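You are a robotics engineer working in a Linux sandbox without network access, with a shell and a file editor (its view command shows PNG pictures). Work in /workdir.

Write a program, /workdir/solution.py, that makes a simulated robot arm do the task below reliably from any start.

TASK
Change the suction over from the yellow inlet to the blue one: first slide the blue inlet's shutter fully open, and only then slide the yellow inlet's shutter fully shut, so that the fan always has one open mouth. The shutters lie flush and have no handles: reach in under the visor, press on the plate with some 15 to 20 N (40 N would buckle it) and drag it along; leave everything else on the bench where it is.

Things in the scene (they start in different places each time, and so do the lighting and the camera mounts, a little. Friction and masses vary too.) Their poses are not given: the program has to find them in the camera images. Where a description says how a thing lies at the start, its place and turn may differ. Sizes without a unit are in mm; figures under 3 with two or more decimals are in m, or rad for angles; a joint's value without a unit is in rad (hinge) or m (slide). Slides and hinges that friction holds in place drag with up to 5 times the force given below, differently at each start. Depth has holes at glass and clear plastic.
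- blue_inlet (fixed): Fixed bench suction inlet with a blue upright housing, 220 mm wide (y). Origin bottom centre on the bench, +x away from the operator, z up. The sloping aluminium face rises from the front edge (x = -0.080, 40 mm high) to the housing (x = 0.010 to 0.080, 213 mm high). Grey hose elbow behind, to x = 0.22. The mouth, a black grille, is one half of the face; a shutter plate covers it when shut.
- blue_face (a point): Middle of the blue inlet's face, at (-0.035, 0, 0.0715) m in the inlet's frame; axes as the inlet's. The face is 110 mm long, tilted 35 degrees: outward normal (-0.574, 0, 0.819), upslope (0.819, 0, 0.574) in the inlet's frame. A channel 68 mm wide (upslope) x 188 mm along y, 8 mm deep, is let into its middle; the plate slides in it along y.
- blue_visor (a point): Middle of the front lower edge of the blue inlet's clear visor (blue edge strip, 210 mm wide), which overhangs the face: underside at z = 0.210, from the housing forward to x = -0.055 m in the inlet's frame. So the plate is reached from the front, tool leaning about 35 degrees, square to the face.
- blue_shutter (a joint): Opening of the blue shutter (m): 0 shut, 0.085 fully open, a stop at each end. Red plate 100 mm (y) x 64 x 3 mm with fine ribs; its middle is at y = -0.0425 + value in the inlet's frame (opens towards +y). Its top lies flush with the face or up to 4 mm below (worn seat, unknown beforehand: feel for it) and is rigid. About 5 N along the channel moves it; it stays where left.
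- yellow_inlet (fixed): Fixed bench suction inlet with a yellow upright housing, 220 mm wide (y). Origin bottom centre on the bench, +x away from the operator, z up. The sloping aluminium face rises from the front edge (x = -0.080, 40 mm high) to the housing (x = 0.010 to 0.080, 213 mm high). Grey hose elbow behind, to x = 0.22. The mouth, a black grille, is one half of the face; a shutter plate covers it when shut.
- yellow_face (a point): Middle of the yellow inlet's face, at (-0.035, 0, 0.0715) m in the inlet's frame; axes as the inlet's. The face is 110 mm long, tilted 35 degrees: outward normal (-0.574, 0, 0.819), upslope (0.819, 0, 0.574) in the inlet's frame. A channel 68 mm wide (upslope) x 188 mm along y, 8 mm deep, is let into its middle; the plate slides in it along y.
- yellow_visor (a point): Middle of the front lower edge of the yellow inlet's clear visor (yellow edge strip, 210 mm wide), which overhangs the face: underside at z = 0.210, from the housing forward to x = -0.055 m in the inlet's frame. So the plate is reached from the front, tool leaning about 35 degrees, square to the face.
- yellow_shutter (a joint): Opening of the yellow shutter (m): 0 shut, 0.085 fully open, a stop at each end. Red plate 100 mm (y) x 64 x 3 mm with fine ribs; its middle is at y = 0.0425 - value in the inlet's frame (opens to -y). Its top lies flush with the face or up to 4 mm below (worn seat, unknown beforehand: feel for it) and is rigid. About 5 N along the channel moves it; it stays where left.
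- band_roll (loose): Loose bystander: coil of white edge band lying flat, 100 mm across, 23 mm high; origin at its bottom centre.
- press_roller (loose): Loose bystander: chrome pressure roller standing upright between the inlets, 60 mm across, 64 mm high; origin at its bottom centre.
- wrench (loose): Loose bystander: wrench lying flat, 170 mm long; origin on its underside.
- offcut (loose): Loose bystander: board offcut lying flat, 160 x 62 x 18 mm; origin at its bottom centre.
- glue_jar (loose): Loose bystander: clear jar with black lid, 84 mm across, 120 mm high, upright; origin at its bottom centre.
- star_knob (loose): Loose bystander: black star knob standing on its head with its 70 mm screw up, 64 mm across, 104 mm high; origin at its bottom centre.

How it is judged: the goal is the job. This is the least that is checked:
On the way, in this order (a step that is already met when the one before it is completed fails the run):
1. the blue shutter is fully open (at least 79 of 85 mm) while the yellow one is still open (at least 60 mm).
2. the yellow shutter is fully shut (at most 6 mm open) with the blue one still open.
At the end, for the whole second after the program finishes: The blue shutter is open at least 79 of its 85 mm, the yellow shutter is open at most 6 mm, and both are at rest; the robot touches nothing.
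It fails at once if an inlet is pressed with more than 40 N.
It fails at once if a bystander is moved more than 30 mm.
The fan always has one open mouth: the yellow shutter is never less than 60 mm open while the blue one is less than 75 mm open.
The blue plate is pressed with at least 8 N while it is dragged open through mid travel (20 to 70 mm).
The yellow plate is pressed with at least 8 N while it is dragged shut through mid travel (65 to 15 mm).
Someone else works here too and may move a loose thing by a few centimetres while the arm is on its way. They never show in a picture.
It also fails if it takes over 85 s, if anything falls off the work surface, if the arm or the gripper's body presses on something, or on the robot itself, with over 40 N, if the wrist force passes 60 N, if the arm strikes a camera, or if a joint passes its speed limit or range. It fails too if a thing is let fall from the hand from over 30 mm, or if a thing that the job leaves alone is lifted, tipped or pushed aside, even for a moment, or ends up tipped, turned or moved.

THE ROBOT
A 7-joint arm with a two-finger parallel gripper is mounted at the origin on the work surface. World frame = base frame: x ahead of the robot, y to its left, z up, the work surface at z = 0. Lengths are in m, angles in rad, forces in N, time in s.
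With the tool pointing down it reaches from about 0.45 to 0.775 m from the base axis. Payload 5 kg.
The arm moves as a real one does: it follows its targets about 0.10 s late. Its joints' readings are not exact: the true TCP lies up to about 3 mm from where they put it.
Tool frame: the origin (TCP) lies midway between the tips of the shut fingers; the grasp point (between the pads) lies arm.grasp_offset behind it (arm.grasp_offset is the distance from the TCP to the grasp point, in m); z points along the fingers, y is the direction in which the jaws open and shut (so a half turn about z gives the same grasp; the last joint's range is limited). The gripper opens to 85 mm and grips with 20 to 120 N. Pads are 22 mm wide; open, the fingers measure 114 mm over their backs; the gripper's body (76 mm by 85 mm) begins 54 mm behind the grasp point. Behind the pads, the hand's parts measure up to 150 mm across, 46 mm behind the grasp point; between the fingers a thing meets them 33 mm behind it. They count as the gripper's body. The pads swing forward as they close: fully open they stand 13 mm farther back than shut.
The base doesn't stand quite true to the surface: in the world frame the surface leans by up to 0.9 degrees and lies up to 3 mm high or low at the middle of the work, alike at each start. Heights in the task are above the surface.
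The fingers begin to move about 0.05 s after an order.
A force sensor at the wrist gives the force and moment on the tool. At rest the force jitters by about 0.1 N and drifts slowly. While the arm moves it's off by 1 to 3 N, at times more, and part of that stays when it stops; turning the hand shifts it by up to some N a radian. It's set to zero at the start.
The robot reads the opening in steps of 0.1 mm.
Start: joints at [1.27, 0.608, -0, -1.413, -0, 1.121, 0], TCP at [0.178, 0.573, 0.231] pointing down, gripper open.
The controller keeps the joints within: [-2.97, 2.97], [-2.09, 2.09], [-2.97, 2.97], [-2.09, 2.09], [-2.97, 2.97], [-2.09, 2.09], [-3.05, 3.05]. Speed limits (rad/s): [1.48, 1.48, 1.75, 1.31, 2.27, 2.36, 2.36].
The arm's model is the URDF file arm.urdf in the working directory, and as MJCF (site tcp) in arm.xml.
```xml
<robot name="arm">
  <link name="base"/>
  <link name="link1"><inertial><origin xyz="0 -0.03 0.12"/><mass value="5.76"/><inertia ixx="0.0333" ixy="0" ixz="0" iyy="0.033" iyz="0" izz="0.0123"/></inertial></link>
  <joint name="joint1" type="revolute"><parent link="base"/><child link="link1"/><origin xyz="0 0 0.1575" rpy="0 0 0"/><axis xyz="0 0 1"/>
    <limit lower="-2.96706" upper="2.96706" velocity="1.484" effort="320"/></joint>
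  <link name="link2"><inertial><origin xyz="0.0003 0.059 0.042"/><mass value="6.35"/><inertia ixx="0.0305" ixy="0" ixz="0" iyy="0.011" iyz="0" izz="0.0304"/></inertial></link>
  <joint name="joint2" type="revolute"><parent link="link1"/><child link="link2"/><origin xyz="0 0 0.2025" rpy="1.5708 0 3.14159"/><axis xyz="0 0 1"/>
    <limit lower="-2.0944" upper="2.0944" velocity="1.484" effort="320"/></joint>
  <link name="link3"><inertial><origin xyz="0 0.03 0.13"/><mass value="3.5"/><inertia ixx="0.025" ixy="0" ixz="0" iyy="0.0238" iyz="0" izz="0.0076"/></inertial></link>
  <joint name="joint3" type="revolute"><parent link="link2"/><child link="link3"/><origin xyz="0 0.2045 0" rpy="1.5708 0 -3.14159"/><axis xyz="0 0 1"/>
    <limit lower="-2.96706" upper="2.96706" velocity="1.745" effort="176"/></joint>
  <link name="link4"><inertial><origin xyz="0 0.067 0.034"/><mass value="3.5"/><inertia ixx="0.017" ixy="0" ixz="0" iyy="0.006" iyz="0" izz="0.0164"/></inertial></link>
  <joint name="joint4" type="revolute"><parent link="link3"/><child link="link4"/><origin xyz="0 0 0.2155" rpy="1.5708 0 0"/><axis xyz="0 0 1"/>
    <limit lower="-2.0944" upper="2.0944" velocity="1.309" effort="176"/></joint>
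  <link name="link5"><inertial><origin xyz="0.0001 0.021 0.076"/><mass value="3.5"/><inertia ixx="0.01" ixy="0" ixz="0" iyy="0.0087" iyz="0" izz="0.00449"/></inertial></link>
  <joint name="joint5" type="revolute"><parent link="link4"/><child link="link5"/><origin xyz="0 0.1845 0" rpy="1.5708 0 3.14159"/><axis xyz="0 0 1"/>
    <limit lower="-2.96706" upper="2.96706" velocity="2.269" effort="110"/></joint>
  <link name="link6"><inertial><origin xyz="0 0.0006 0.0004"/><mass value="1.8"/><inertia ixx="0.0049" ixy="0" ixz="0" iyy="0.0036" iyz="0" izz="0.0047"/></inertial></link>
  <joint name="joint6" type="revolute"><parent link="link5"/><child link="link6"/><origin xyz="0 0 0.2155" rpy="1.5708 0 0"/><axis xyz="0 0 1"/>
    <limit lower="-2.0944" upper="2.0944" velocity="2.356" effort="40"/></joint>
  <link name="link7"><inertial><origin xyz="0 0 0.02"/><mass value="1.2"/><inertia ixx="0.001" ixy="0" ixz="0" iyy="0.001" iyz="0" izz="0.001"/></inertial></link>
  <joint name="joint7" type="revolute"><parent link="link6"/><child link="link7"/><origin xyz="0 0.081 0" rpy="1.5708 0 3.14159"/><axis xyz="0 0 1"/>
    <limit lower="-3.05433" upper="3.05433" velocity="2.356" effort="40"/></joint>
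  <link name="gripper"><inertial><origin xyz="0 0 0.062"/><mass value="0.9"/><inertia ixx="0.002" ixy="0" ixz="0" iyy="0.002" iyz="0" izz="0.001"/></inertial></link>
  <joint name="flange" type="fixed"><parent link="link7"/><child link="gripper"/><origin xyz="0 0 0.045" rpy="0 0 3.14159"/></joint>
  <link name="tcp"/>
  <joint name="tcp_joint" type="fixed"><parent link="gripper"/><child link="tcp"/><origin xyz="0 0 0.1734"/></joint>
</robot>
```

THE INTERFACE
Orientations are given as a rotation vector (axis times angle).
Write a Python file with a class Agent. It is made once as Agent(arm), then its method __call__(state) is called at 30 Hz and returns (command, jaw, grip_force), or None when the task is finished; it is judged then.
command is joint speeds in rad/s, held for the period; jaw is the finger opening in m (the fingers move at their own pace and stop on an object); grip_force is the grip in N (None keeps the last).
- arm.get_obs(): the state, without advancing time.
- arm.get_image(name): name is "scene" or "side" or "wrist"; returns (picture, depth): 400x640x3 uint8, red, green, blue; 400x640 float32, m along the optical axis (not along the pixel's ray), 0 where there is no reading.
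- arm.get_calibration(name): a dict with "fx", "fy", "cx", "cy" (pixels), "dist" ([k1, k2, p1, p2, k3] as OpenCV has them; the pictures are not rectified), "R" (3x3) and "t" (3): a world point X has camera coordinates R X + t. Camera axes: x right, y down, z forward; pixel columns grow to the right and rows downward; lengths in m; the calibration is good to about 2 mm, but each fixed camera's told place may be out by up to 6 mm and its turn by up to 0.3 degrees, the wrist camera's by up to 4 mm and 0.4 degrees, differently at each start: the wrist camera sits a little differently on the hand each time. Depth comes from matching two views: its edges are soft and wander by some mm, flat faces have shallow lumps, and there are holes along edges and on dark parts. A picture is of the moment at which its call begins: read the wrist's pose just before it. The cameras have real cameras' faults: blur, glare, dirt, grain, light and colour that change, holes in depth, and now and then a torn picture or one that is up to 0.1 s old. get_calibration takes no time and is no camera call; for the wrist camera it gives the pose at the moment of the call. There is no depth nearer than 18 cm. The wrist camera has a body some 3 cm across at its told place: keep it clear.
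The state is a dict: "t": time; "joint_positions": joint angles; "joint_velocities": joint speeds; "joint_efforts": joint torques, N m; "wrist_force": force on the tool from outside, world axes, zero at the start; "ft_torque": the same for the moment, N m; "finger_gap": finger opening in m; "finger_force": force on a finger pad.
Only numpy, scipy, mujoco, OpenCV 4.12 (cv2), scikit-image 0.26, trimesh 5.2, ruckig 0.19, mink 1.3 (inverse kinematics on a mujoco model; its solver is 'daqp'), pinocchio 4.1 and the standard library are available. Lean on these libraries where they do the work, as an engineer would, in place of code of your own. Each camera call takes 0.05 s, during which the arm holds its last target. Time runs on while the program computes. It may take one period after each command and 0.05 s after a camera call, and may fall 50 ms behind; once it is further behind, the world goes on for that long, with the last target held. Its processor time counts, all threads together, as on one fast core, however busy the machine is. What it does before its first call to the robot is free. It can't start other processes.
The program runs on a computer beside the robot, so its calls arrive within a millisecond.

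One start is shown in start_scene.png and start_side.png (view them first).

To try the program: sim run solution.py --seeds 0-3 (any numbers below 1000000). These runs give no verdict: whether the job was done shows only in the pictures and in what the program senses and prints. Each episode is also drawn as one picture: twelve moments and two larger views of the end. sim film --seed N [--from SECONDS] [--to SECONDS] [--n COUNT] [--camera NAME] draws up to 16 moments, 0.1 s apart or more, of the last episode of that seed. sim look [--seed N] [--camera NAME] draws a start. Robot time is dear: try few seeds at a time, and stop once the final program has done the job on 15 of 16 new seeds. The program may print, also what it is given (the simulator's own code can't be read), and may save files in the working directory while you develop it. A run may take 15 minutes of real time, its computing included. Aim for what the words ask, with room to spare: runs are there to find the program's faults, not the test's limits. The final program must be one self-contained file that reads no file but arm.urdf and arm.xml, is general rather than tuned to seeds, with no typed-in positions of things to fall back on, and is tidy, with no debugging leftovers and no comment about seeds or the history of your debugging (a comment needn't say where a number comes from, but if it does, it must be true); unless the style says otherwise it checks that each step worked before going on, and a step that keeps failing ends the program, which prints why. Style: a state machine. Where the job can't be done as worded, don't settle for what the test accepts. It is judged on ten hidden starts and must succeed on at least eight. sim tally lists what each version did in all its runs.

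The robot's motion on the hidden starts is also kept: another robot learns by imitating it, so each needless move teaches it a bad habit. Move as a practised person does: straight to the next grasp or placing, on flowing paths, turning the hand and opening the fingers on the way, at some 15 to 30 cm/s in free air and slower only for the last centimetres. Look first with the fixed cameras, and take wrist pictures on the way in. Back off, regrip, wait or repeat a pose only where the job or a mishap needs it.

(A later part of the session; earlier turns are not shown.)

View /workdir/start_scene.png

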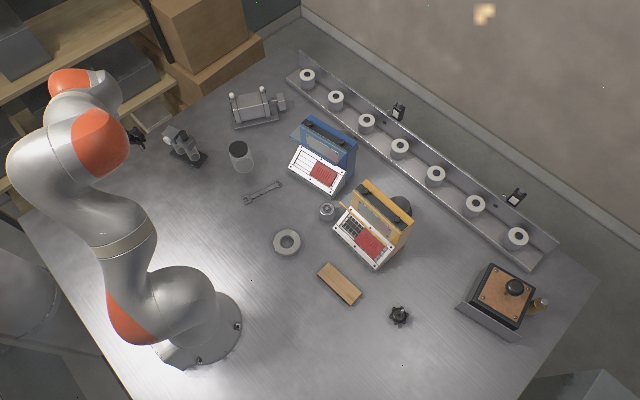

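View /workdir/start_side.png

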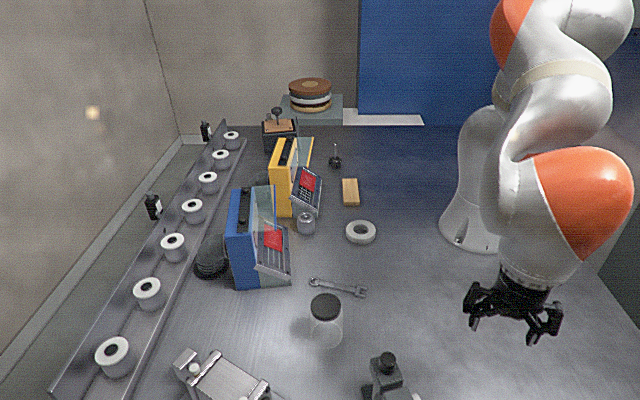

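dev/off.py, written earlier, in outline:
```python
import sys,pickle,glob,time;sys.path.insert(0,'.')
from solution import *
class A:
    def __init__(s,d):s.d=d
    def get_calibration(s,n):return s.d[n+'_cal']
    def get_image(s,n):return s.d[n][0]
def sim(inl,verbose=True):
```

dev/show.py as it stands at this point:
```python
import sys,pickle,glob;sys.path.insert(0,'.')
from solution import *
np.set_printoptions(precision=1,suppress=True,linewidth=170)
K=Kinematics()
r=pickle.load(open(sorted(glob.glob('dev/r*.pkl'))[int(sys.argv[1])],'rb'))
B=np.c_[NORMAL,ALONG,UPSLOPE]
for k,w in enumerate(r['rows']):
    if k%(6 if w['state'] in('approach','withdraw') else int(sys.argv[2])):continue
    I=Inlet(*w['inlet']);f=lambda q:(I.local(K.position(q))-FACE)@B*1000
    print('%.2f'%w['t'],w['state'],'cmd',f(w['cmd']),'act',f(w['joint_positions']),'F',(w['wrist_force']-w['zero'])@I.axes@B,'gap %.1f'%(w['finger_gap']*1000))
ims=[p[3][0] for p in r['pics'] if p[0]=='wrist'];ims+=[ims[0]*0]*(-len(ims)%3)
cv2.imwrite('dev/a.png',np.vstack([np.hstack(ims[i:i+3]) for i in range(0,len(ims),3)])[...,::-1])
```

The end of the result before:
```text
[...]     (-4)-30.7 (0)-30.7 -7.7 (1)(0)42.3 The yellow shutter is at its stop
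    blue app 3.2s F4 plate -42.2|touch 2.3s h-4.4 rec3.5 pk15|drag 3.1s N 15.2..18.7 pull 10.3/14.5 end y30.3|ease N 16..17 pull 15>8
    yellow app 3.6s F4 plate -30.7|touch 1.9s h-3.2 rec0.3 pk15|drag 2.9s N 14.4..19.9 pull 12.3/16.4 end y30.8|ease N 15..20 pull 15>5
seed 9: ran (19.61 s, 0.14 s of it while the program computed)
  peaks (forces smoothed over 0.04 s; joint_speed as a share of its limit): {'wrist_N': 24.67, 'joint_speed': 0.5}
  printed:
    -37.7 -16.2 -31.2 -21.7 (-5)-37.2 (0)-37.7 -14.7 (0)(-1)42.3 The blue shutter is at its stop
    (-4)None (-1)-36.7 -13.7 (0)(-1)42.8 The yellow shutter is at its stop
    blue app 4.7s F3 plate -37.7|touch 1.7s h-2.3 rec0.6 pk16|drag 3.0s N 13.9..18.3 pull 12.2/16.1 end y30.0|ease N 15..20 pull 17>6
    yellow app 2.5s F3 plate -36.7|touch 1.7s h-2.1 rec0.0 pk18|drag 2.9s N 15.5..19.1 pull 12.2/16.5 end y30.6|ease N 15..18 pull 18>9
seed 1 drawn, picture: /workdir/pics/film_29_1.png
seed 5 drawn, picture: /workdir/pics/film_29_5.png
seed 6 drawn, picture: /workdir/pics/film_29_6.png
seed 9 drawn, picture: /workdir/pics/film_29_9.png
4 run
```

```bash
cd /workdir; cat > dev/clr.py <<'E'
from off import *
from scipy.spatial import cKDTree
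for f in sorted(glob.glob('dev/g*.pkl')):
    a=A(pickle.load(open(f,'rb')));vs=[View(a,'scene'),View(a,'side')];inl=find_inlets(vs)
    P=np.vstack([v.cloud(1)[0] for v in vs]);P=P[(P[:,2]>.03)&(P[:,2]<.22)&(P[:,0]>.28)&(P[:,0]<.9)&(abs(P[:,1])<.8)]
    for i in inl:
        L=i.local(P);P=P[~((abs(L[:,0]-.05)<.145)&(abs(L[:,1])<.13))]
    T=cKDTree(P);P=P[np.array([len(x) for x in T.query_ball_point(P,.008)])>5];T=cKDTree(P)
    _,Q,*_=sim(inl,False);p,ax=K.hand(Q);C=p[:,None]+HAND[:,:3]@ax.transpose(0,2,1);d,k=T.query(C);d-=HAND[:,3]
    r,c=np.unravel_index(d.argmin(),d.shape);print('%.3f'%d.min(),r,c,P[k[r,c]])
E
OMP_NUM_THREADS=1 python3 dev/clr.py; python3 dev/show.py -4 1 | grep touch | head -70 | tail -32 | cut -c1-110;  python3 dev/show.py -3 1 | grep touch | head -64 | tail -32 | cut -c1-110
```

```bash
cd /workdir; cat solution.py | sed -n '1,100p;255,420p'
```

```bash
cd /workdir; cat solution.py | sed -n '420,$p'; awk 'length>120' solution.py
```

```text
0.023 152 11 [0.521 0.383 0.133]
0.050 156 11 [0.522 0.366 0.132]
0.081 365 11 [0.486 0.428 0.121]
0.040 358 11 [0.557 0.378 0.127]
0.110 371 11 [0.494 0.405 0.126]
0.087 159 11 [0.538 0.396 0.124]
0.078 110 2 [0.45  0.073 0.034]
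0.089 110 0 [0.593 0.047 0.054]
0.054 248 0 [0.609 0.033 0.074]
0.092 343 11 [0.483 0.367 0.131]
0.056 156 11 [0.534 0.374 0.136]
0.059 355 11 [0.474 0.406 0.128]
0.075 362 11 [0.522 0.439 0.123]
0.036 153 11 [0.478 0.366 0.128]
0.082 305 0 [0.648 0.011 0.062]
0.071 161 5 [ 0.517 -0.425  0.082]
0.035 150 11 [0.534 0.435 0.131]
0.097 156 11 [0.52  0.413 0.129]
6.39 touch cmd [ -3.  -54.2 -11. ] act [ -2.4 -54.3 -11. ] F [ 0.1  0.  -0.1] gap 0.0
6.42 touch cmd [ -3.2 -54.2 -11. ] act [ -2.6 -54.3 -11. ] F [0.1 0.  0.2] gap 0.0
6.46 touch cmd [ -3.4 -54.2 -11. ] act [ -2.7 -54.3 -11. ] F [-0.  -0.1 -0.1] gap 0.0
6.49 touch cmd [ -3.5 -54.2 -11. ] act [ -2.9 -54.3 -11. ] F [-0.2 -0.2 -0. ] gap 0.0
6.53 touch cmd [ -3.7 -54.2 -11. ] act [ -3.1 -54.3 -11. ] F [-0.1 -0.3  0.2] gap 0.0
6.56 touch cmd [ -3.9 -54.2 -11. ] act [ -3.2 -54.3 -11. ] F [ 0.  -0.   0.1] gap 0.0
6.59 touch cmd [ -3.7 -54.2 -11. ] act [ -3.4 -54.3 -11. ] F [ 5.8  0.6 -0.3] gap 0.0
6.62 touch cmd [ -3.7 -54.2 -11. ] act [ -3.5 -54.3 -11. ] F [12.3  1.5 -0.5] gap 0.0
6.66 touch cmd [ -3.7 -54.2 -11. ] act [ -3.5 -54.3 -11. ] F [14.8  1.9 -0.9] gap 0.0
6.69 touch cmd [ -3.7 -54.2 -11. ] act [ -3.5 -54.3 -11. ] F [14.4  2.  -0.8] gap 0.0
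6.72 touch cmd [ -3.7 -54.2 -11. ] act [ -3.5 -54.3 -11. ] F [14.1  1.8 -0.8] gap 0.0
6.76 touch cmd [ -3.7 -54.2 -11. ] act [ -3.5 -54.3 -11. ] F [14.5  2.1 -0.9] gap 0.0
6.79 touch cmd [ -3.7 -54.2 -11. ] act [ -3.5 -54.3 -11. ] F [15.   2.1 -0.8] gap 0.0
6.83 touch cmd [ -3.7 -54.2 -11. ] act [ -3.6 -54.3 -11. ] F [15.7  2.2 -0.9] gap 0.0
13.29 touch cmd [  4.5 -54.3 -11. ] act [  5.  -54.3 -11.1] F [ 0.   0.2 -0.1] gap -0.0
13.32 touch cmd [  4.3 -54.3 -11. ] act [  4.9 -54.3 -11. ] F [-0.   0.2 -0.1] gap -0.0
13.36 touch cmd [  4.1 -54.3 -11. ] act [  4.7 -54.3 -11. ] F [ 0.1 -0.   0. ] gap -0.0
13.39 touch cmd [  4.  -54.3 -11. ] act [  4.6 -54.3 -11. ] F [ 0.1  0.  -0.2] gap -0.0
13.43 touch cmd [  3.8 -54.3 -11. ] act [  4.4 -54.3 -11. ] F [-0.  -0.1 -0.1] gap -0.0
13.46 touch cmd [  3.6 -54.3 -11. ] act [  4.3 -54.3 -11. ] F [ 0.1 -0.1  0. ] gap -0.0
13.49 touch cmd [  3.5 -54.3 -11. ] act [  4.1 -54.3 -11. ] F [ 0.2 -0.1 -0.2] gap -0.0
13.53 touch cmd [  3.3 -54.3 -11. ] act [  3.9 -54.2 -11. ] F [-0.  -0.  -0.2] gap -0.0
13.56 touch cmd [  3.1 -54.3 -11. ] act [  3.8 -54.2 -11. ] F [ 0.2 -0.1  0. ] gap -0.0
13.59 touch cmd [  3.  -54.3 -11. ] act [  3.6 -54.3 -11. ] F [ 0.  -0.2 -0. ] gap -0.0
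13.62 touch cmd [  2.8 -54.3 -11. ] act [  3.4 -54.2 -11. ] F [-0.1  0.   0.1] gap -0.0
13.66 touch cmd [  2.6 -54.3 -11. ] act [  3.3 -54.3 -11. ] F [-0.1  0.   0.1] gap -0.0
13.69 touch cmd [  2.5 -54.3 -11. ] act [  3.1 -54.3 -11. ] F [-0.1 -0.  -0. ] gap -0.0
13.72 touch cmd [  2.3 -54.3 -11. ] act [  2.9 -54.3 -11. ] F [-0.2  0.1 -0.2] gap -0.0
13.76 touch cmd [  2.1 -54.3 -11. ] act [  2.8 -54.3 -11. ] F [0.  0.1 0. ] gap -0.0
13.79 touch cmd [  2.  -54.3 -11. ] act [  2.6 -54.3 -11. ] F [-0.3  0.1 -0. ] gap -0.0
13.82 touch cmd [  1.8 -54.3 -11. ] act [  2.4 -54.3 -11. ] F [-0.5  0.1 -0.2] gap -0.0
13.86 touch cmd [  1.6 -54.3 -11. ] act [  2.3 -54.2 -11. ] F [-0.2  0.2 -0.2] gap -0.0
6.04 touch cmd [ -0.1 -49.7 -11. ] act [  0.5 -49.8 -11. ] F [-0.   0.1  0.1] gap 0.0
6.08 touch cmd [ -0.3 -49.7 -11. ] act [  0.4 -49.8 -11. ] F [ 0.  0. -0.] gap 0.0
6.11 touch cmd [ -0.4 -49.7 -11. ] act [  0.2 -49.7 -11. ] F [ 0.2 -0.1  0. ] gap 0.0
6.14 touch cmd [ -0.6 -49.7 -11. ] act [  0.  -49.8 -11. ] F [0.1 0.  0.1] gap 0.0
6.17 touch cmd [ -0.8 -49.7 -11. ] act [ -0.1 -49.8 -11. ] F [ 0.  -0.1 -0. ] gap 0.0
6.21 touch cmd [ -0.9 -49.7 -11. ] act [ -0.3 -49.8 -11. ] F [-0.   0.  -0.1] gap 0.0
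6.24 touch cmd [ -1.1 -49.7 -11. ] act [ -0.5 -49.8 -11. ] F [ 0.  -0.1 -0. ] gap 0.0
6.28 touch cmd [ -1.3 -49.7 -11. ] act [ -0.6 -49.8 -11. ] F [-0.1 -0.1  0. ] gap 0.0
6.31 touch cmd [ -1.4 -49.7 -11. ] act [ -0.8 -49.8 -11. ] F [0.1 0.1 0.1] gap 0.0
6.34 touch cmd [ -1.6 -49.7 -11. ] act [ -1.  -49.8 -11. ] F [ 0.  -0.  -0.1] gap 0.0
6.38 touch cmd [ -1.8 -49.7 -11. ] act [ -1.1 -49.8 -11. ] F [-0.1 -0.1 -0. ] gap 0.0
6.41 touch cmd [ -1.9 -49.7 -11. ] act [ -1.3 -49.8 -11. ] F [-0.   0.1 -0.1] gap 0.0
6.44 touch cmd [ -2.1 -49.7 -11. ] act [ -1.5 -49.7 -11. ] F [ 0.  -0.2 -0.1] gap 0.0
6.47 touch cmd [ -2.3 -49.7 -11. ] act [ -1.6 -49.8 -11. ] F [-0.1 -0.   0.2] gap 0.0
6.51 touch cmd [ -2.4 -49.7 -11. ] act [ -1.8 -49.7 -11. ] F [-0.3  0.2  0.4] gap 0.0
6.54 touch cmd [ -2.6 -49.7 -11. ] act [ -2.  -49.8 -11. ] F [-0.1  0.3  0.2] gap 0.0
6.58 touch cmd [ -2.4 -49.7 -11. ] act [ -2.1 -49.8 -11. ] F [ 6.   0.7 -0.3] gap 0.0
6.61 touch cmd [ -2.4 -49.7 -11. ] act [ -2.3 -49.8 -11. ] F [12.9  1.3 -0.9] gap 0.0
6.64 touch cmd [ -2.4 -49.8 -11. ] act [ -2.3 -49.8 -11. ] F [15.7  1.7 -1.2] gap 0.0
12.44 touch cmd [  5.7 -48.8 -11. ] act [  6.3 -48.9 -11.1] F [ 0.2 -0.   0. ] gap 0.0
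12.47 touch cmd [  5.5 -48.8 -11. ] act [  6.1 -48.8 -11. ] F [ 0.4  0.3 -0.1] gap 0.0
12.51 touch cmd [  5.4 -48.8 -11. ] act [  6.  -48.8 -11. ] F [ 0.3 -0.1  0. ] gap 0.0
12.54 touch cmd [  5.2 -48.8 -11. ] act [  5.8 -48.8 -11. ] F [ 0.3 -0.2  0.1] gap 0.0
12.57 touch cmd [  5.  -48.8 -11. ] act [  5.6 -48.8 -11. ] F [ 0.3 -0.1  0.1] gap 0.0
12.61 touch cmd [  4.9 -48.8 -11. ] act [  5.5 -48.8 -11. ] F [ 0.  -0.1 -0.1] gap 0.0
12.64 touch cmd [  4.7 -48.8 -11. ] act [  5.3 -48.8 -11. ] F [ 0.2 -0.1 -0. ] gap 0.0
12.68 touch cmd [  4.5 -48.8 -11. ] act [  5.1 -48.8 -11. ] F [ 0.4 -0.1  0. ] gap 0.0
12.71 touch cmd [  4.4 -48.8 -11. ] act [  5.  -48.8 -11. ] F [ 0.1 -0.2  0.1] gap 0.0
12.74 touch cmd [  4.2 -48.8 -11. ] act [  4.8 -48.8 -11. ] F [-0.1 -0.2 -0. ] gap 0.0
12.78 touch cmd [  4.  -48.8 -11. ] act [  4.6 -48.8 -11. ] F [ 0.1 -0.3 -0.1] gap 0.0
12.81 touch cmd [  3.9 -48.8 -11. ] act [  4.5 -48.8 -11. ] F [ 0.2  0.  -0.3] gap 0.0
12.84 touch cmd [  3.7 -48.8 -11. ] act [  4.3 -48.8 -11. ] F [ 0.1 -0.  -0. ] gap 0.0
```

```text
"""Change the suction over: drag the blue shutter open, then the yellow one shut.

The fixed cameras find both inlets and the wrist camera refines each on the way in.
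The shut fingertips are scooped in under the visor, feel for the plate, press on it and
drag it to its stop.  The wrist camera rides beside the hand, clear of the visor, where it
sees the plate's leading edge and so can confirm the result.
"""
from collections import deque
from contextlib import suppress
from dataclasses import dataclass, replace

import cv2
import mink
import mujoco
import numpy as np
from scipy.interpolate import BSpline
from scipy.linalg import block_diag
from scipy.optimize import least_squares
from scipy.spatial.transform import Rotation

DT = 1 / 30
LAG = 0.125                                # of the arm behind its targets

# The inlet, in its own frame.
TILT = np.radians(35)
FACE = np.array([-0.035, 0.0, 0.0715])
NORMAL = np.array([-np.sin(TILT), 0.0, np.cos(TILT)])
UPSLOPE = np.array([np.cos(TILT), 0.0, np.sin(TILT)])
ALONG = np.array([0.0, 1.0, 0.0])          # both plates are to be dragged this way
PROFILE = np.array([[-0.08, -0.05], [-0.08, 0.04], [0.01, 0.103],
                    [0.01, 0.213], [0.08, 0.213], [0.08, -0.05]])
HALF_WIDTH = 0.11
HOUSING_X = 0.045
PLATE_HALF = 0.05
PLATE_END = 0.0425                         # the plate's middle travels from -this to +this
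RECESS = 0.004                             # the plate's top lies at most this far below the face
SCREWS = [(y, u) for y in (-0.099, 0.0, 0.099) for u in (-0.0445, 0.0445)]   # on the face: y, upslope
EDGE_BIAS = 0.0015                         # the red edge reads this much too far along
KEEP_OUT = [((-0.056, -0.11, 0.209), (0.08, 0.11, 0.225)),     # visor
            ((0.010, -0.11, 0.000), (0.08, 0.11, 0.240))]      # housing

# The arm and the shut hand.
TOOL_DOWN = Rotation.from_matrix([[0, 1, 0], [1, 0, 0], [0, 0, -1]])
SHOULDER = np.array([0.0, 0.0, 0.36])
WRIST = np.array([0.0, 0.0, -0.2994])
MIN_REACH = 0.432                          # shoulder to wrist, with room before the elbow's limit
PLAN_RANGE = np.array([2.8, 1.9, 2.8, 2.04, 2.8, 1.9, 2.7])
JOINT_SPEED = 0.8 * np.array([1.48, 1.48, 1.75, 1.31, 2.27, 2.36, 2.36])
TIP_HALF = np.array([0.011, 0.008])
HAND = np.array([                          # covering spheres in the tool frame: centre, radius
    [0, 0, -0.020, 0.020],
    [0, 0.030, -0.064, 0.018], [0, -0.030, -0.064, 0.018],
    [0, 0.053, -0.088, 0.012], [0, -0.053, -0.088, 0.012],
    [0, 0, -0.105, 0.045], [0, 0, -0.130, 0.045], [0, 0, -0.155, 0.045],
    [0, 0, -0.195, 0.055], [0, 0, -0.240, 0.060], [0, 0, -0.299, 0.080],
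    [0.069, -0.014, -0.143, 0.028]])
CLEARANCE = 0.018
CRUISE_HEIGHT = 0.165                      # of the fingertips: above the tallest loose thing

# Motion.
CRUISE_SPEED = 0.28
ACCELERATION = 0.6
TOUCH_SPEED = 0.005
DRAG_SPEED = 0.05
DRAG_ACCELERATION = 0.12
LOADING_SPEED = 0.004                      # until the plate moves: the arm flexes as the pull builds
CREEP_SPEED = 0.008                        # into the plate's stop
STANDOFF = 0.006                           # feeling for the plate begins this far above it
LOOK_DISTANCES = (0.10, 0.06, 0.035)       # wrist pictures on the way in; the last only if in doubt

# Contact.
PRESS_BELOW = 0.011                        # the fingers press this far downslope of the plate's middle
PRESS_BEHIND = 0.012                       # and this far behind it
PRESS_FORCE = 17.0
FIRM_FORCE = 19.0                          # for a stiff plate
LAST_RESORT_FORCE = 24.0                   # only if the fingers are seen to slip at FIRM_FORCE
MAX_PULL = 26.0
OVERLOAD = 37.0
CONTACT_FORCE = 2.5
STOP_FORCE = 3.5                           # rise over the sliding drag that marks the stop
BUMP_FORCE = 14.0
GRIP_FORCE = 40.0
STIFFNESS = 50e3                           # N/m, fingertips on the plate
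UNFOLLOWED = np.array([0.98, 0.77, 0.46, 0.25, 0.13, 0.07, 0.04])   # share of a step, 1, 2, ... periods on
SLIP_LOOK = 0.022                          # a wrist picture after this much dragging
SLIP = 0.007                               # a plate this far behind the fingers has slipped
END_TOLERANCE = 0.003
TRIES = 3


class Failure(Exception):
    """A step cannot be done; the message says why."""


@dataclass(frozen=True)
class Inlet:
    name: str
    origin: np.ndarray
    axes: np.ndarray
    plate: float = -PLATE_END              # y of the plate's middle
    return [replace(found[-1][1], name="blue"), replace(found[0][1], name="yellow")]


def align_to_screws(view, inlet):
    """The inlet shifted along y to match the dark screws on its face; None if two are not seen."""
    cell, reach, play, ring = 0.001, 20, 7, 6
    along = cell * np.arange(-128, 129)
    spots = {}
    for side in {u for _, u in SCREWS}:
        grey = view.face_picture(inlet, along, side + cell * np.arange(-play - ring, play + ring + 1)).max(2)
        grey = cv2.blur(grey, (3, 3))
        circle = cv2.circle(np.zeros((2 * ring + 1,) * 2, np.uint8), (ring, ring), ring, 1)
        around = cv2.erode(grey, circle)
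        darkness = np.maximum((around - grey) / (around + 40), 0)[:, ring:-ring]
        spots[side] = cv2.GaussianBlur(cv2.dilate(darkness, np.ones((1, 3))), (0, 0), 1.0)
    rows = [int(np.argmin(abs(along - y))) for y, _ in SCREWS]
    votes = np.array([spots[u][row - reach:row + reach + 1] for row, (_, u) in zip(rows, SCREWS)])
    total = votes.sum(0)
    row, column = np.unravel_index(np.argmax(total), total.shape)
    if np.sum(votes[:, row, column] > 0.05) < 2:
        return None
    return inlet.moved(inlet.axes @ ALONG * (row - reach) * cell, 0)


def plate_position(view, inlet):
    """The y of the plate's middle, from its leading edge; None if that edge is not seen."""
    cell, window = 0.0005, 14
    along = np.arange(-0.02, 0.12, cell)
    colour = view.face_picture(inlet, along, np.linspace(-0.024, 0.024, 13), -inlet.recess)
    red, other = colour[..., 0], np.maximum(colour[..., 1], colour[..., 2])
    redness = np.median((red - other) / (red + other + 20), axis=1)
    drop = np.convolve(redness, np.r_[-np.ones(window), np.ones(window)] / window, "valid")
    edge = np.argmax(drop) + window
    if drop.max() < 0.05 or np.mean(red[edge + window // 2] > 0) < 0.7:
        return None
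    return along[edge] - cell / 2 - EDGE_BIAS - PLATE_HALF


def sight_inlet(view, inlet):
    """The inlet and its plate as a wrist picture shows them; None if it does not."""
    points = view.cloud(stride=6)[0]
    inlet, fitting = fit_inlet(inlet, points, (0.02, 0.008), 900, sideways=False)
    if fitting < 0.7:
        return None
    inlet = align_to_screws(view, inlet) or inlet
    offsets = inlet.local(points) - FACE - inlet.plate * ALONG
    on_plate = (abs(offsets @ ALONG) < 0.03) & (abs(offsets @ UPSLOPE) < 0.022) & (abs(offsets @ NORMAL) < 0.01)
    if on_plate.sum() > 20:
        inlet = replace(inlet, recess=np.clip(-np.median(offsets[on_plate] @ NORMAL), 0, RECESS))
    plate = plate_position(view, inlet)
    return inlet if plate is None else replace(inlet, plate=plate)


# ----------------------------------------------------------------------------- planning

class Kinematics:
    """The arm's model: hand poses for many joint vectors at once, and joint steps for a pose."""

    def __init__(self):
        model = mujoco.MjModel.from_xml_path("arm.xml")
        self.offsets = np.vstack([model.body_pos[1:], model.site_pos])
        self.turns = Rotation.from_quat(model.body_quat[1:], scalar_first=True).as_matrix()
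        self.configuration = mink.Configuration(model)
        self.task = mink.FrameTask("tcp", "site", position_cost=1.0, orientation_cost=0.1)
        self.limits = [mink.ConfigurationLimit(model, min_distance_from_limits=0.012),
                       mink.VelocityLimit(model, {f"joint{i + 1}": v for i, v in enumerate(JOINT_SPEED)})]

    def hand(self, joints):
        """TCP positions and tool axes for rows of joint angles."""
        position, axes = np.zeros((len(joints), 3)), np.eye(3)
        for link, turn in enumerate(self.turns):
            position = position + axes @ self.offsets[link]
            axes = axes @ turn
            if link < 7:
                axes = axes @ Rotation.from_rotvec(np.outer(joints[:, link], [0, 0, 1])).as_matrix()
        return position + axes @ self.offsets[-1], axes

    def position(self, joints):
        return self.hand(joints[None])[0][0]

    def towards(self, joints, position, axes, periods=1):
        """Joint angles for the pose, as near to it as the given number of periods allows."""
        self.configuration.update(joints)
        self.task.set_target(mink.SE3.from_rotation_and_translation(mink.SO3.from_matrix(axes), position))
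        for _ in range(periods):
            speeds = mink.solve_ik(self.configuration, [self.task], DT, "daqp", damping=2e-5, limits=self.limits)
            self.configuration.integrate_inplace(speeds, DT)
        return self.configuration.q.copy()


def crowding(positions, axes, inlets):
    """By how much each of the hand's spheres lacks clearance from the inlets, for each pose."""
    centres = positions[:, None] + HAND[:, :3] @ axes.transpose(0, 2, 1)
    distance = np.full(centres.shape[:2], np.inf)
    for inlet in inlets:
        local = inlet.local(centres)
        for low, high in KEEP_OUT:
            outside = np.maximum(low - local, local - high)
            distance = np.minimum(distance, np.linalg.norm(np.maximum(outside, 0), axis=2)
                                  + np.minimum(outside.max(2), 0))
    return np.maximum(CLEARANCE + HAND[:, 3] - distance, 0)


def working_attitude(inlet, inlets):
    """The tool's axes for the drag: square to the face, or as near to that as the elbow allows."""
    lean, side = (a.ravel() for a in np.meshgrid(np.radians(np.arange(35, 27, -1)),
                                                 np.radians(np.arange(-30, 31, 2))))
    axes = inlet.axes @ (Rotation.from_euler("YX", np.c_[-lean, side]) * TOOL_DOWN).as_matrix()
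    cost = (2 * (lean - TILT)) ** 2 + side ** 2
    for plate in (-PLATE_END, PLATE_END):
        for height in (0.0, STANDOFF):
            positions = np.tile(inlet.press_point(plate, height), (len(axes), 1))
            reach = np.linalg.norm(positions + axes @ WRIST - SHOULDER, axis=1)
            cost += 100 * (np.maximum(MIN_REACH - reach, 0) + crowding(positions, axes, inlets).sum(1))
    return axes[np.argmin(cost)]


def hover_point(inlet, plate, axes):
    """The TCP's place when the lowest corner of the fingertips is STANDOFF above the plate."""
    corner = TIP_HALF @ abs(inlet.axes @ NORMAL @ axes[:, :2])
    return inlet.press_point(plate, STANDOFF + corner)


def plan_path(kinematics, start, goals, inlets, leaving=None, arriving=None):
    """Joint angles along a short, smooth, clear path to the first of the goals (position, axes).

    Further goals are poses that must follow easily from the path's end.  `leaving` and
    `arriving` are the inlets at the path's ends, if any: it meets their faces steeply.
    """
    count, degree, steps, extra = 10, 3, 56, len(goals) - 1
    spline = BSpline(np.r_[[0] * degree, np.linspace(0, 1, count - degree + 1), [1] * degree],
                     np.eye(count), degree)
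    basis = block_diag(spline(np.linspace(0, 1, steps)), np.eye(extra))
    rows = np.eye(steps + extra)
    travelled = np.arange(steps + extra) < steps
    ends = np.array([kinematics.position(start), goals[0][0]])

    def features(joints, on_path):
        """Per row: 7 joint angles, 3 TCP coordinates, 6 tool axis components, 3 violations."""
        positions, axes = kinematics.hand(joints)
        away = np.linalg.norm(positions[:, None, :2] - ends[:, :2], axis=2)
        floor = np.minimum((ends[:, 2] + 0.6 * away).min(1), CRUISE_HEIGHT)
        low = floor - positions[:, 2]
        for inlet, end in zip((leaving, arriving), ends):
            if inlet:
                offsets = (positions - end) @ inlet.axes
                aside = np.hypot(offsets @ ALONG, offsets @ UPSLOPE)
                low = np.maximum(low, on_path * (aside * (1 - (aside / 0.14) ** 2) - offsets @ NORMAL))
        beyond = np.maximum(abs(joints) - PLAN_RANGE, 0)
        return np.c_[joints, positions, axes[:, :, 0], axes[:, :, 2], 0.3 * np.maximum(low, 0),
                     0.2 * np.linalg.norm(beyond, axis=1), np.linalg.norm(crowding(positions, axes, inlets), axis=1)]

    # Each cost term is: weights over the rows @ some of the features - wanted values.
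    angle, place, turn, roll, violation = slice(0, 7), slice(7, 10), slice(10, 16), slice(10, 13), slice(16, 19)
    care = 1 + 1.2 * np.linspace(-1, 1, steps - 1)[:, None] ** 4          # shorter strides near the ends
    strides = care * np.diff(rows[:steps], axis=0)
    effort = np.linalg.qr(np.vstack([5 * strides, 25 * np.diff(strides, axis=0)]))[1]
    firm = 10 if arriving else 0.2
    terms = [(0.15 * effort, angle, 0), (effort, place, 0), (30 * rows, violation, 0),
             (0.7 * np.diff(rows[steps - 1:], 1, 0), angle, 0),
             (60 * rows[steps - 1:], place, 60 * np.array([position for position, _ in goals])),
             (firm * rows[steps - 1:], turn, firm * np.array([np.r_[a[:, 0], a[:, 2]] for _, a in goals])),
             (0.4 * rows[steps - 14:steps], roll, 0.4 * goals[0][1][:, 0])]

    def control(values):
        return np.vstack([start, values.reshape(-1, 7)])
```

```text
        return np.vstack([start, values.reshape(-1, 7)])

    def residuals(values):
        table = features(basis @ control(values), travelled)
        return np.concatenate([(weights @ table[:, part] - wanted).ravel() for weights, part, wanted in terms])

    def jacobian(values):
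        nudged = basis @ control(values) + np.vstack([np.zeros(7), 1e-6 * np.eye(7)])[:, None]
        tables = features(nudged.reshape(-1, 7), np.tile(travelled, 8)).reshape(8, len(basis), -1)
        slopes = np.einsum("jsf,sc->sfcj", (tables[1:] - tables[0]) / 1e-6, basis[:, 1:])
        return np.vstack([(weights @ slopes[:, part].reshape(len(basis), -1)).reshape(-1, len(values))
                          for weights, part, _ in terms])

    guess = np.tile(start, (count + extra, 1))
    if arriving:
        bearings = np.linspace(*np.arctan2(ends[:, 1], ends[:, 0]), count - 2)
        guess[2:count] = [[bearing, 0.3, 0, -2.02, 0, 0.8, bearing - arriving.yaw - np.pi / 2] for bearing in bearings]
        guess[count - 2:] = guess[count - 1] + [0, 0.45, 0, 0.1, 0, -0.8, 0]
    best = least_squares(residuals, guess[1:].ravel(), jacobian, method="lm", x_scale=1.0, ftol=1e-3, max_nfev=50)
    joints = spline(np.linspace(0, 1, 200)) @ control(best.x)[:count]
    if features(joints, True)[:, violation].max() > 0.010:
        raise Failure("there is no clear way past the visor")
    if arriving:
        remainder = kinematics.towards(joints[-1], *goals[0], periods=4) - joints[-1]
        joints += np.outer(smoothstep(np.linspace(0, 1, len(joints))), remainder)
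    return joints


class Path:
    """Follows planned joint angles, easing off at the start and in at the end."""

    def __init__(self, kinematics, joints, final_speed):
        self.joints, self.final_speed = joints, final_speed
        travel = np.linalg.norm(np.diff(kinematics.hand(joints)[0], axis=0), axis=1)
        turning = abs(np.diff(joints, axis=0)) * CRUISE_SPEED / (0.8 * JOINT_SPEED)
        self.marks = np.r_[0, np.cumsum(np.linalg.norm(np.c_[travel, turning], 4, axis=1))]
        self.done = self.speed = 0.0

    @property
    def remaining(self):
        return self.marks[-1] - self.done

    def shift_end(self, joints):
        """Bend the rest of the path so that it ends at these joint angles."""
        share = smoothstep((self.marks - self.done) / (0.8 * self.remaining))
        self.joints = self.joints + np.outer(share, joints - self.joints[-1])

    def advance(self):
        braking = self.final_speed + min(np.sqrt(1.4 * ACCELERATION * self.remaining), 4.5 * self.remaining)
        self.speed = min(self.speed + ACCELERATION * DT, CRUISE_SPEED, braking)
        self.done = min(self.done + self.speed * DT, self.marks[-1])
        return np.array([np.interp(self.done, self.marks, column) for column in self.joints.T])


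def smoothstep(share):
    share = np.clip(share, 0, 1)
    return share * share * (3 - 2 * share)


# ---------------------------------------------------------------------- the state machine

class Agent:
    """locate -> (approach -> touch -> drag -> ease -> check) for each inlet -> withdraw.

    Each state is a method, run once a period, that may move self.joints (the joint targets)
    and may enter another state.  A check that finds the plate short of its stop leads back to
    drag, or to approach for a fresh hold.  A Failure ends the job, after leaving the plate.
    """

    def __init__(self, arm):
        self.kinematics = Kinematics()
        self.arm = arm
        self.joints = np.array(arm.get_obs()["joint_positions"])
        self.inlets, self.current, self.tries = [], 0, 0
        self.press_wanted = PRESS_FORCE
        self.forces = deque(maxlen=9)
        self.enter(self.locate)

    def __call__(self, observation):
        self.measured = np.array(observation["joint_positions"])
        self.forces.append(np.array(observation["wrist_force"]))
        self.ticks += 1
        before = self.joints
        try:
            self.state()
        except Failure as failure:
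            self.give_up(failure)
        if self.state is None:
            return None
        speeds = np.clip((self.joints - before) / DT, -JOINT_SPEED, JOINT_SPEED)
        self.joints = before + speeds * DT
        return speeds, 0.0, GRIP_FORCE

    def enter(self, state):
        self.state, self.ticks = state, 0

    def retry(self, trouble):
        self.tries += 1
        if self.tries > TRIES:
            raise Failure(trouble)
        print(f"Trying again: {trouble}")

    def give_up(self, failure):
        print(f"Giving up in state '{self.state.__name__}': {failure}")
        at_plate = self.state in (self.touch, self.drag, self.ease, self.check)
        self.enter(None)
        if at_plate:
            with suppress(Failure):
                self.start_withdrawal()

    @property
    def inlet(self):
        return self.inlets[self.current]

    @inlet.setter
    def inlet(self, inlet):
        self.inlets[self.current] = inlet

    # -- fingertips on the plate

    def contact_forces(self):
        """How hard the fingers press on the plate, pull it along and push it upslope."""
        force = (self.forces[-1] - self.force_zero) @ self.inlet.axes
        return force @ NORMAL, -force @ ALONG, -force @ UPSLOPE

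    def fingers_along(self):
        return self.inlet.local(self.kinematics.position(self.measured)) @ ALONG

    def step(self, inward, along=0.0, upslope=0.0):
        """Move the fingertips' target by these distances, relative to the face."""
        self.inward_steps = np.r_[inward, self.inward_steps[:-1]]
        inward += self.fall * along
        self.tip = self.tip + self.inlet.axes @ (along * ALONG + upslope * UPSLOPE - inward * NORMAL)
        self.joints = self.kinematics.towards(self.joints, self.tip, self.axes)

    def press(self, along=0.0):
        """Step along, regulating the force that will result once the arm has caught up."""
        press, pull, across = self.contact_forces()
        if np.hypot(press, pull) > OVERLOAD:
            self.step(-0.001)
            raise Failure(f"too much force on the {self.inlet.name} inlet")
        lacking = (self.press_wanted - press) / STIFFNESS - UNFOLLOWED @ self.inward_steps
        if along > 2 * CREEP_SPEED * DT:
            self.fall = np.clip(self.fall + 2e4 * lacking * along, -0.04, 0.04)
        self.step(np.clip(0.9 * lacking, -0.001, TOUCH_SPEED * DT), along,
                  -(across - np.clip(across, -2, 2)) * 1e-5)
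        if (self.inlet.local(self.tip) - FACE) @ NORMAL < -0.016:
            raise Failure(f"the fingers have lost the {self.inlet.name} plate")

    def slipping(self, fingers):
        """Whether a wrist picture shows the plate left behind; also updates how far it has come."""
        self.slip_looked = True
        view = View(self.arm, "wrist")
        plate = plate_position(view, self.inlet)
        if plate is None:
            return False
        aligned = align_to_screws(view, self.inlet)
        if aligned:
            by_screws = plate - self.inlet.local(aligned.origin) @ ALONG
            self.hold = max(self.hold, by_screws - fingers)
            plate = max(plate, by_screws)
        return plate - fingers < self.hold - SLIP

    def press_harder(self):
        self.press_wanted = FIRM_FORCE if self.press_wanted < FIRM_FORCE else LAST_RESORT_FORCE
        print(f"The fingers slip on the {self.inlet.name} plate: pressing with {self.press_wanted:.1f} N")

    # -- transitions

    def start_approach(self, leaving):
        self.axes = working_attitude(self.inlet, self.inlets)
        goals = [(hover_point(self.inlet, plate, self.axes), self.axes)
                 for plate in np.linspace(self.inlet.plate, PLATE_END, 3)]
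        joints = plan_path(self.kinematics, self.joints, goals, self.inlets, leaving, self.inlet)
        self.path = Path(self.kinematics, joints, TOUCH_SPEED)
        self.pulls = deque(maxlen=16)
        self.looks, self.sightings = list(LOOK_DISTANCES), []
        self.enter(self.approach)

    def start_shift(self):
        """Lift the fingers a little and set them over their place on the plate again."""
        hover = hover_point(self.inlet, self.inlet.plate, self.axes)
        lift = 0.012 * self.inlet.axes @ NORMAL
        arc = BSpline([0] * 4 + [1] * 4, [self.tip, self.tip + lift, hover + lift, hover], 3)
        joints = [self.joints]
        for position in arc(np.linspace(0, 1, 40)[1:]):
            joints.append(self.kinematics.towards(joints[-1], position, self.axes))
        self.path, self.looks = Path(self.kinematics, np.array(joints), TOUCH_SPEED), []
        self.enter(self.approach)

    def start_touch(self):
        self.tip = self.kinematics.position(self.joints)
        self.inward_steps = np.full(len(UNFOLLOWED), self.path.speed * DT)
        self.fall = 0.0                    # how the plate is found to fall away per metre dragged
        self.felt = False
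        self.enter(self.touch)

    def start_drag(self):
        self.drag_start = self.fingers_along()
        self.hold = self.inlet.plate - self.drag_start      # from the fingers to the plate's middle
        self.speed, self.slip_looked = 0.0, False
        self.enter(self.drag)

    def start_ease(self, stopped):
        self.stopped = stopped
        self.slack = self.inlet.local(self.tip) @ ALONG - self.fingers_along()
        if not stopped:
            self.slack -= LAG * self.speed
        self.enter(self.ease)
        self.ease()

    def start_withdrawal(self):
        outside = self.kinematics.position(self.joints) + self.inlet.axes @ [-0.075, 0, 0.06]
        joints = plan_path(self.kinematics, self.joints, [(outside, self.axes)], self.inlets, self.inlet)
        self.path = Path(self.kinematics, joints, 0.02)
        self.enter(self.withdraw)

    def look_closer(self):
        """Refine the inlet from a wrist picture and bend the path to suit."""
        self.looks.pop(0)
        seen = sight_inlet(View(self.arm, "wrist"), self.inlet)
        if seen is None:
            if not self.looks and not self.sightings:
                self.retry(f"the wrist camera does not show the {self.inlet.name} inlet")
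                self.looks.append(np.inf)
                self.path.speed = 0.0
            return
        # A late picture puts the face too far off, so the newest of the nearest sightings is believed.
        self.sightings.append(seen)
        heights = np.array([other.origin @ seen.axes @ NORMAL for other in self.sightings])
        nearest = np.flatnonzero(heights > heights.max() - 0.0025)
        self.inlet = self.sightings[nearest[-1]]
        if len(nearest) > 1:
            self.looks = []
        hover = hover_point(self.inlet, self.inlet.plate, self.axes)
        self.path.shift_end(self.kinematics.towards(self.path.joints[-1], hover, self.axes, periods=4))

    # -- states

    def locate(self):
        """Find both inlets with the fixed cameras."""
        views = [View(self.arm, camera) for camera in ("scene", "side")]
        try:
            self.inlets = find_inlets(views)
        except Failure as failure:
            self.retry(str(failure))
            return
        for index, inlet in enumerate(self.inlets):
            plates = [plate_position(view, inlet) for view in views]
            plates = [plate for plate in plates if plate is not None]
            if plates:
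                self.inlets[index] = replace(inlet, plate=np.clip(min(plates), -PLATE_END, PLATE_END))
        self.tries = 0
        self.start_approach(leaving=None)

    def approach(self):
        """Travel to just above the plate, looking on the way in."""
        distance = np.linalg.norm(self.kinematics.position(self.path.joints[-1])
                                  - self.kinematics.position(self.joints))
        if self.looks and distance < self.looks[0]:
            self.look_closer()
        self.force_zero = np.median(self.forces, axis=0)
        settled = self.ticks > self.forces.maxlen
        touched_early = settled and distance < 0.008 and self.contact_forces()[0] > 2 * CONTACT_FORCE
        if self.path.remaining == 0 or touched_early:
            self.start_touch()
            self.touch()
        elif settled and np.linalg.norm(self.contact_forces()) > BUMP_FORCE:
            raise Failure(f"the hand met something on its way to the {self.inlet.name} inlet")
        else:
            self.joints = self.path.advance()

    def touch(self):
        """Feel for the plate and build up the pressure."""
        press = self.contact_forces()[0]
        if self.felt or press > CONTACT_FORCE:
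            self.press()
            if self.felt and abs(press - self.press_wanted) < 2.0:
                self.start_drag()
            self.felt = True
        else:
            if self.ticks > self.forces.maxlen:
                self.force_zero = np.median(self.forces, axis=0)
            self.step(TOUCH_SPEED * DT)
        if self.ticks * DT * TOUCH_SPEED > STANDOFF + 0.014:
            raise Failure(f"the {self.inlet.name} plate is not to be felt")

    def drag(self):
        """Pull the plate along until its stop is felt, watching that the fingers do not slip."""
        fingers = self.fingers_along()
        travel = fingers - self.drag_start
        if travel > SLIP_LOOK and not self.slip_looked and self.slipping(fingers):
            self.start_ease(stopped=False)
            return
        left = PLATE_END - fingers - self.hold
        pull = self.contact_forces()[1]
        if travel > 0.002:
            self.pulls.append(pull)
        rise = pull - np.median(self.pulls) if self.pulls else 0.0
        if self.pulls and np.median(self.pulls) > 0.8 * PRESS_FORCE:
            self.press_wanted = max(self.press_wanted, FIRM_FORCE)
        stopped = rise > STOP_FORCE if left < 0.008 else rise > 2 * STOP_FORCE and travel > SLIP_LOOK
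        if stopped or left < -0.006 or pull > MAX_PULL or self.ticks * DT > 8:
            self.start_ease(stopped)
            return
        coasting = max(left - LAG * self.speed - 0.0025, 0)
        fastest = DRAG_SPEED if travel > 0.0008 else LOADING_SPEED
        self.speed = min(self.speed + DRAG_ACCELERATION * DT, fastest, CREEP_SPEED + 5 * coasting)
        self.press(self.speed * DT)

    def ease(self):
        """Let the pull go, so that the fingers do not skid when they lift."""
        self.press(-self.slack / 3 if self.ticks < 3 else 0.0)
        if self.ticks >= 4:
            self.enter(self.check)

    def check(self):
        """See where the plate is, against the screws beside its stop; go on, or drag again."""
        view = View(self.arm, "wrist")
        aligned = align_to_screws(view, self.inlet)
        plate = plate_position(view, aligned or self.inlet)
        if plate is None:
            self.retry(f"the {self.inlet.name} plate is not to be seen")
            return
        self.inlet = replace(aligned or self.inlet, plate=plate)
        short = PLATE_END - plate
        if (self.stopped and short < END_TOLERANCE) or (aligned and short < END_TOLERANCE / 2):
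            print(f"The {self.inlet.name} shutter is at its stop")
            if self.inlet is self.inlets[-1]:
                self.start_withdrawal()
            else:
                self.current, self.tries, self.press_wanted = self.current + 1, 0, PRESS_FORCE
                self.start_approach(leaving=self.inlets[self.current - 1])
            return
        self.retry(f"the {self.inlet.name} plate is {1000 * short:.0f} mm short of its stop")
        hold = plate - self.fingers_along()
        if hold < self.hold - SLIP / 2:
            self.press_harder()
        if hold < -PRESS_BEHIND:
            self.start_shift()
        else:
            self.start_drag()

    def withdraw(self):
        """Lift off and come out from under the visor."""
        if self.path.remaining == 0:
            self.enter(None)
        else:
            self.joints = self.path.advance()
```

```bash
cd /workdir; python3 - <<'E'
s=open('solution.py').read()
a='''        if self.path.remaining == 0:
            self.enter(None)
        else:
            self.joints = self.path.advance()
'''
assert s.endswith(a)
s=s[:-len(a)]+'''        if self.path.remaining > 0:
            self.joints = self.path.advance()
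        elif np.linalg.norm(self.contact_forces()) > 2 * CONTACT_FORCE:
            raise Failure("the hand is still touching something")
        else:
            self.enter(None)
'''
s=s.replace("""    guess = np.tile(start, (count + extra, 1))
""","""    # First guess: swing round with the hand drawn in and upright, then reach out.
    guess = np.tile(start, (count + extra, 1))
""")
open('solution.py','w').write(s)
E
sim run solution.py --seeds 1000-1007
```

```text
seed 1000: ran (19.89 s, 0.19 s of it while the program computed)
  peaks (forces smoothed over 0.04 s; joint_speed as a share of its limit): {'wrist_N': 24.92, 'joint_speed': 0.5}
  printed:
    The blue shutter is at its stop
    The yellow shutter is at its stop
seed 1001: ran (19.39 s, 0.19 s of it while the program computed)
  peaks (forces smoothed over 0.04 s; joint_speed as a share of its limit): {'wrist_N': 24.81, 'joint_speed': 0.56}
  printed:
    The blue shutter is at its stop
    The yellow shutter is at its stop
seed 1002: ran (21.22 s, 0.17 s of it while the program computed)
  peaks (forces smoothed over 0.04 s; joint_speed as a share of its limit): {'wrist_N': 24.49, 'joint_speed': 0.54}
  printed:
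    The blue shutter is at its stop
    The yellow shutter is at its stop
seed 1003: ran (18.98 s, 0.25 s of it while the program computed)
  peaks (forces smoothed over 0.04 s; joint_speed as a share of its limit): {'wrist_N': 24.93, 'joint_speed': 0.58}
  printed:
    The blue shutter is at its stop
    The yellow shutter is at its stop
seed 1004: ran (20.8 s, 0.17 s of it while the program computed)
  peaks (forces smoothed over 0.04 s; joint_speed as a share of its limit): {'wrist_N': 23.97, 'joint_speed': 0.59}
  printed:
    The blue shutter is at its stop
    The yellow shutter is at its stop
seed 1005: ran (20.05 s, 0.22 s of it while the program computed)
  peaks (forces smoothed over 0.04 s; joint_speed as a share of its limit): {'wrist_N': 23.39, 'joint_speed': 0.58}
  printed:
    The blue shutter is at its stop
    The yellow shutter is at its stop
seed 1006: ran (18.05 s, 0.15 s of it while the program computed)
  peaks (forces smoothed over 0.04 s; joint_speed as a share of its limit): {'wrist_N': 23.69, 'joint_speed': 0.5}
  printed:
    The blue shutter is at its stop
    The yellow shutter is at its stop
seed 1007: ran (20.3 s, 0.17 s of it while the program computed)
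  peaks (forces smoothed over 0.04 s; joint_speed as a share of its limit): {'wrist_N': 25.54, 'joint_speed': 0.6}
  printed:
    The blue shutter is at its stop
    The yellow shutter is at its stop
seed 1000 drawn, picture: /workdir/pics/film_37_1000.png
seed 1001 drawn, picture: /workdir/pics/film_37_1001.png
seed 1002 drawn, picture: /workdir/pics/film_37_1002.png
seed 1003 drawn, picture: /workdir/pics/film_37_1003.png
seed 1004 drawn, picture: /workdir/pics/film_37_1004.png
seed 1005 drawn, picture: /workdir/pics/film_37_1005.png
seed 1006 drawn, picture: /workdir/pics/film_37_1006.png
seed 1007 drawn, picture: /workdir/pics/film_37_1007.png
8 run
```

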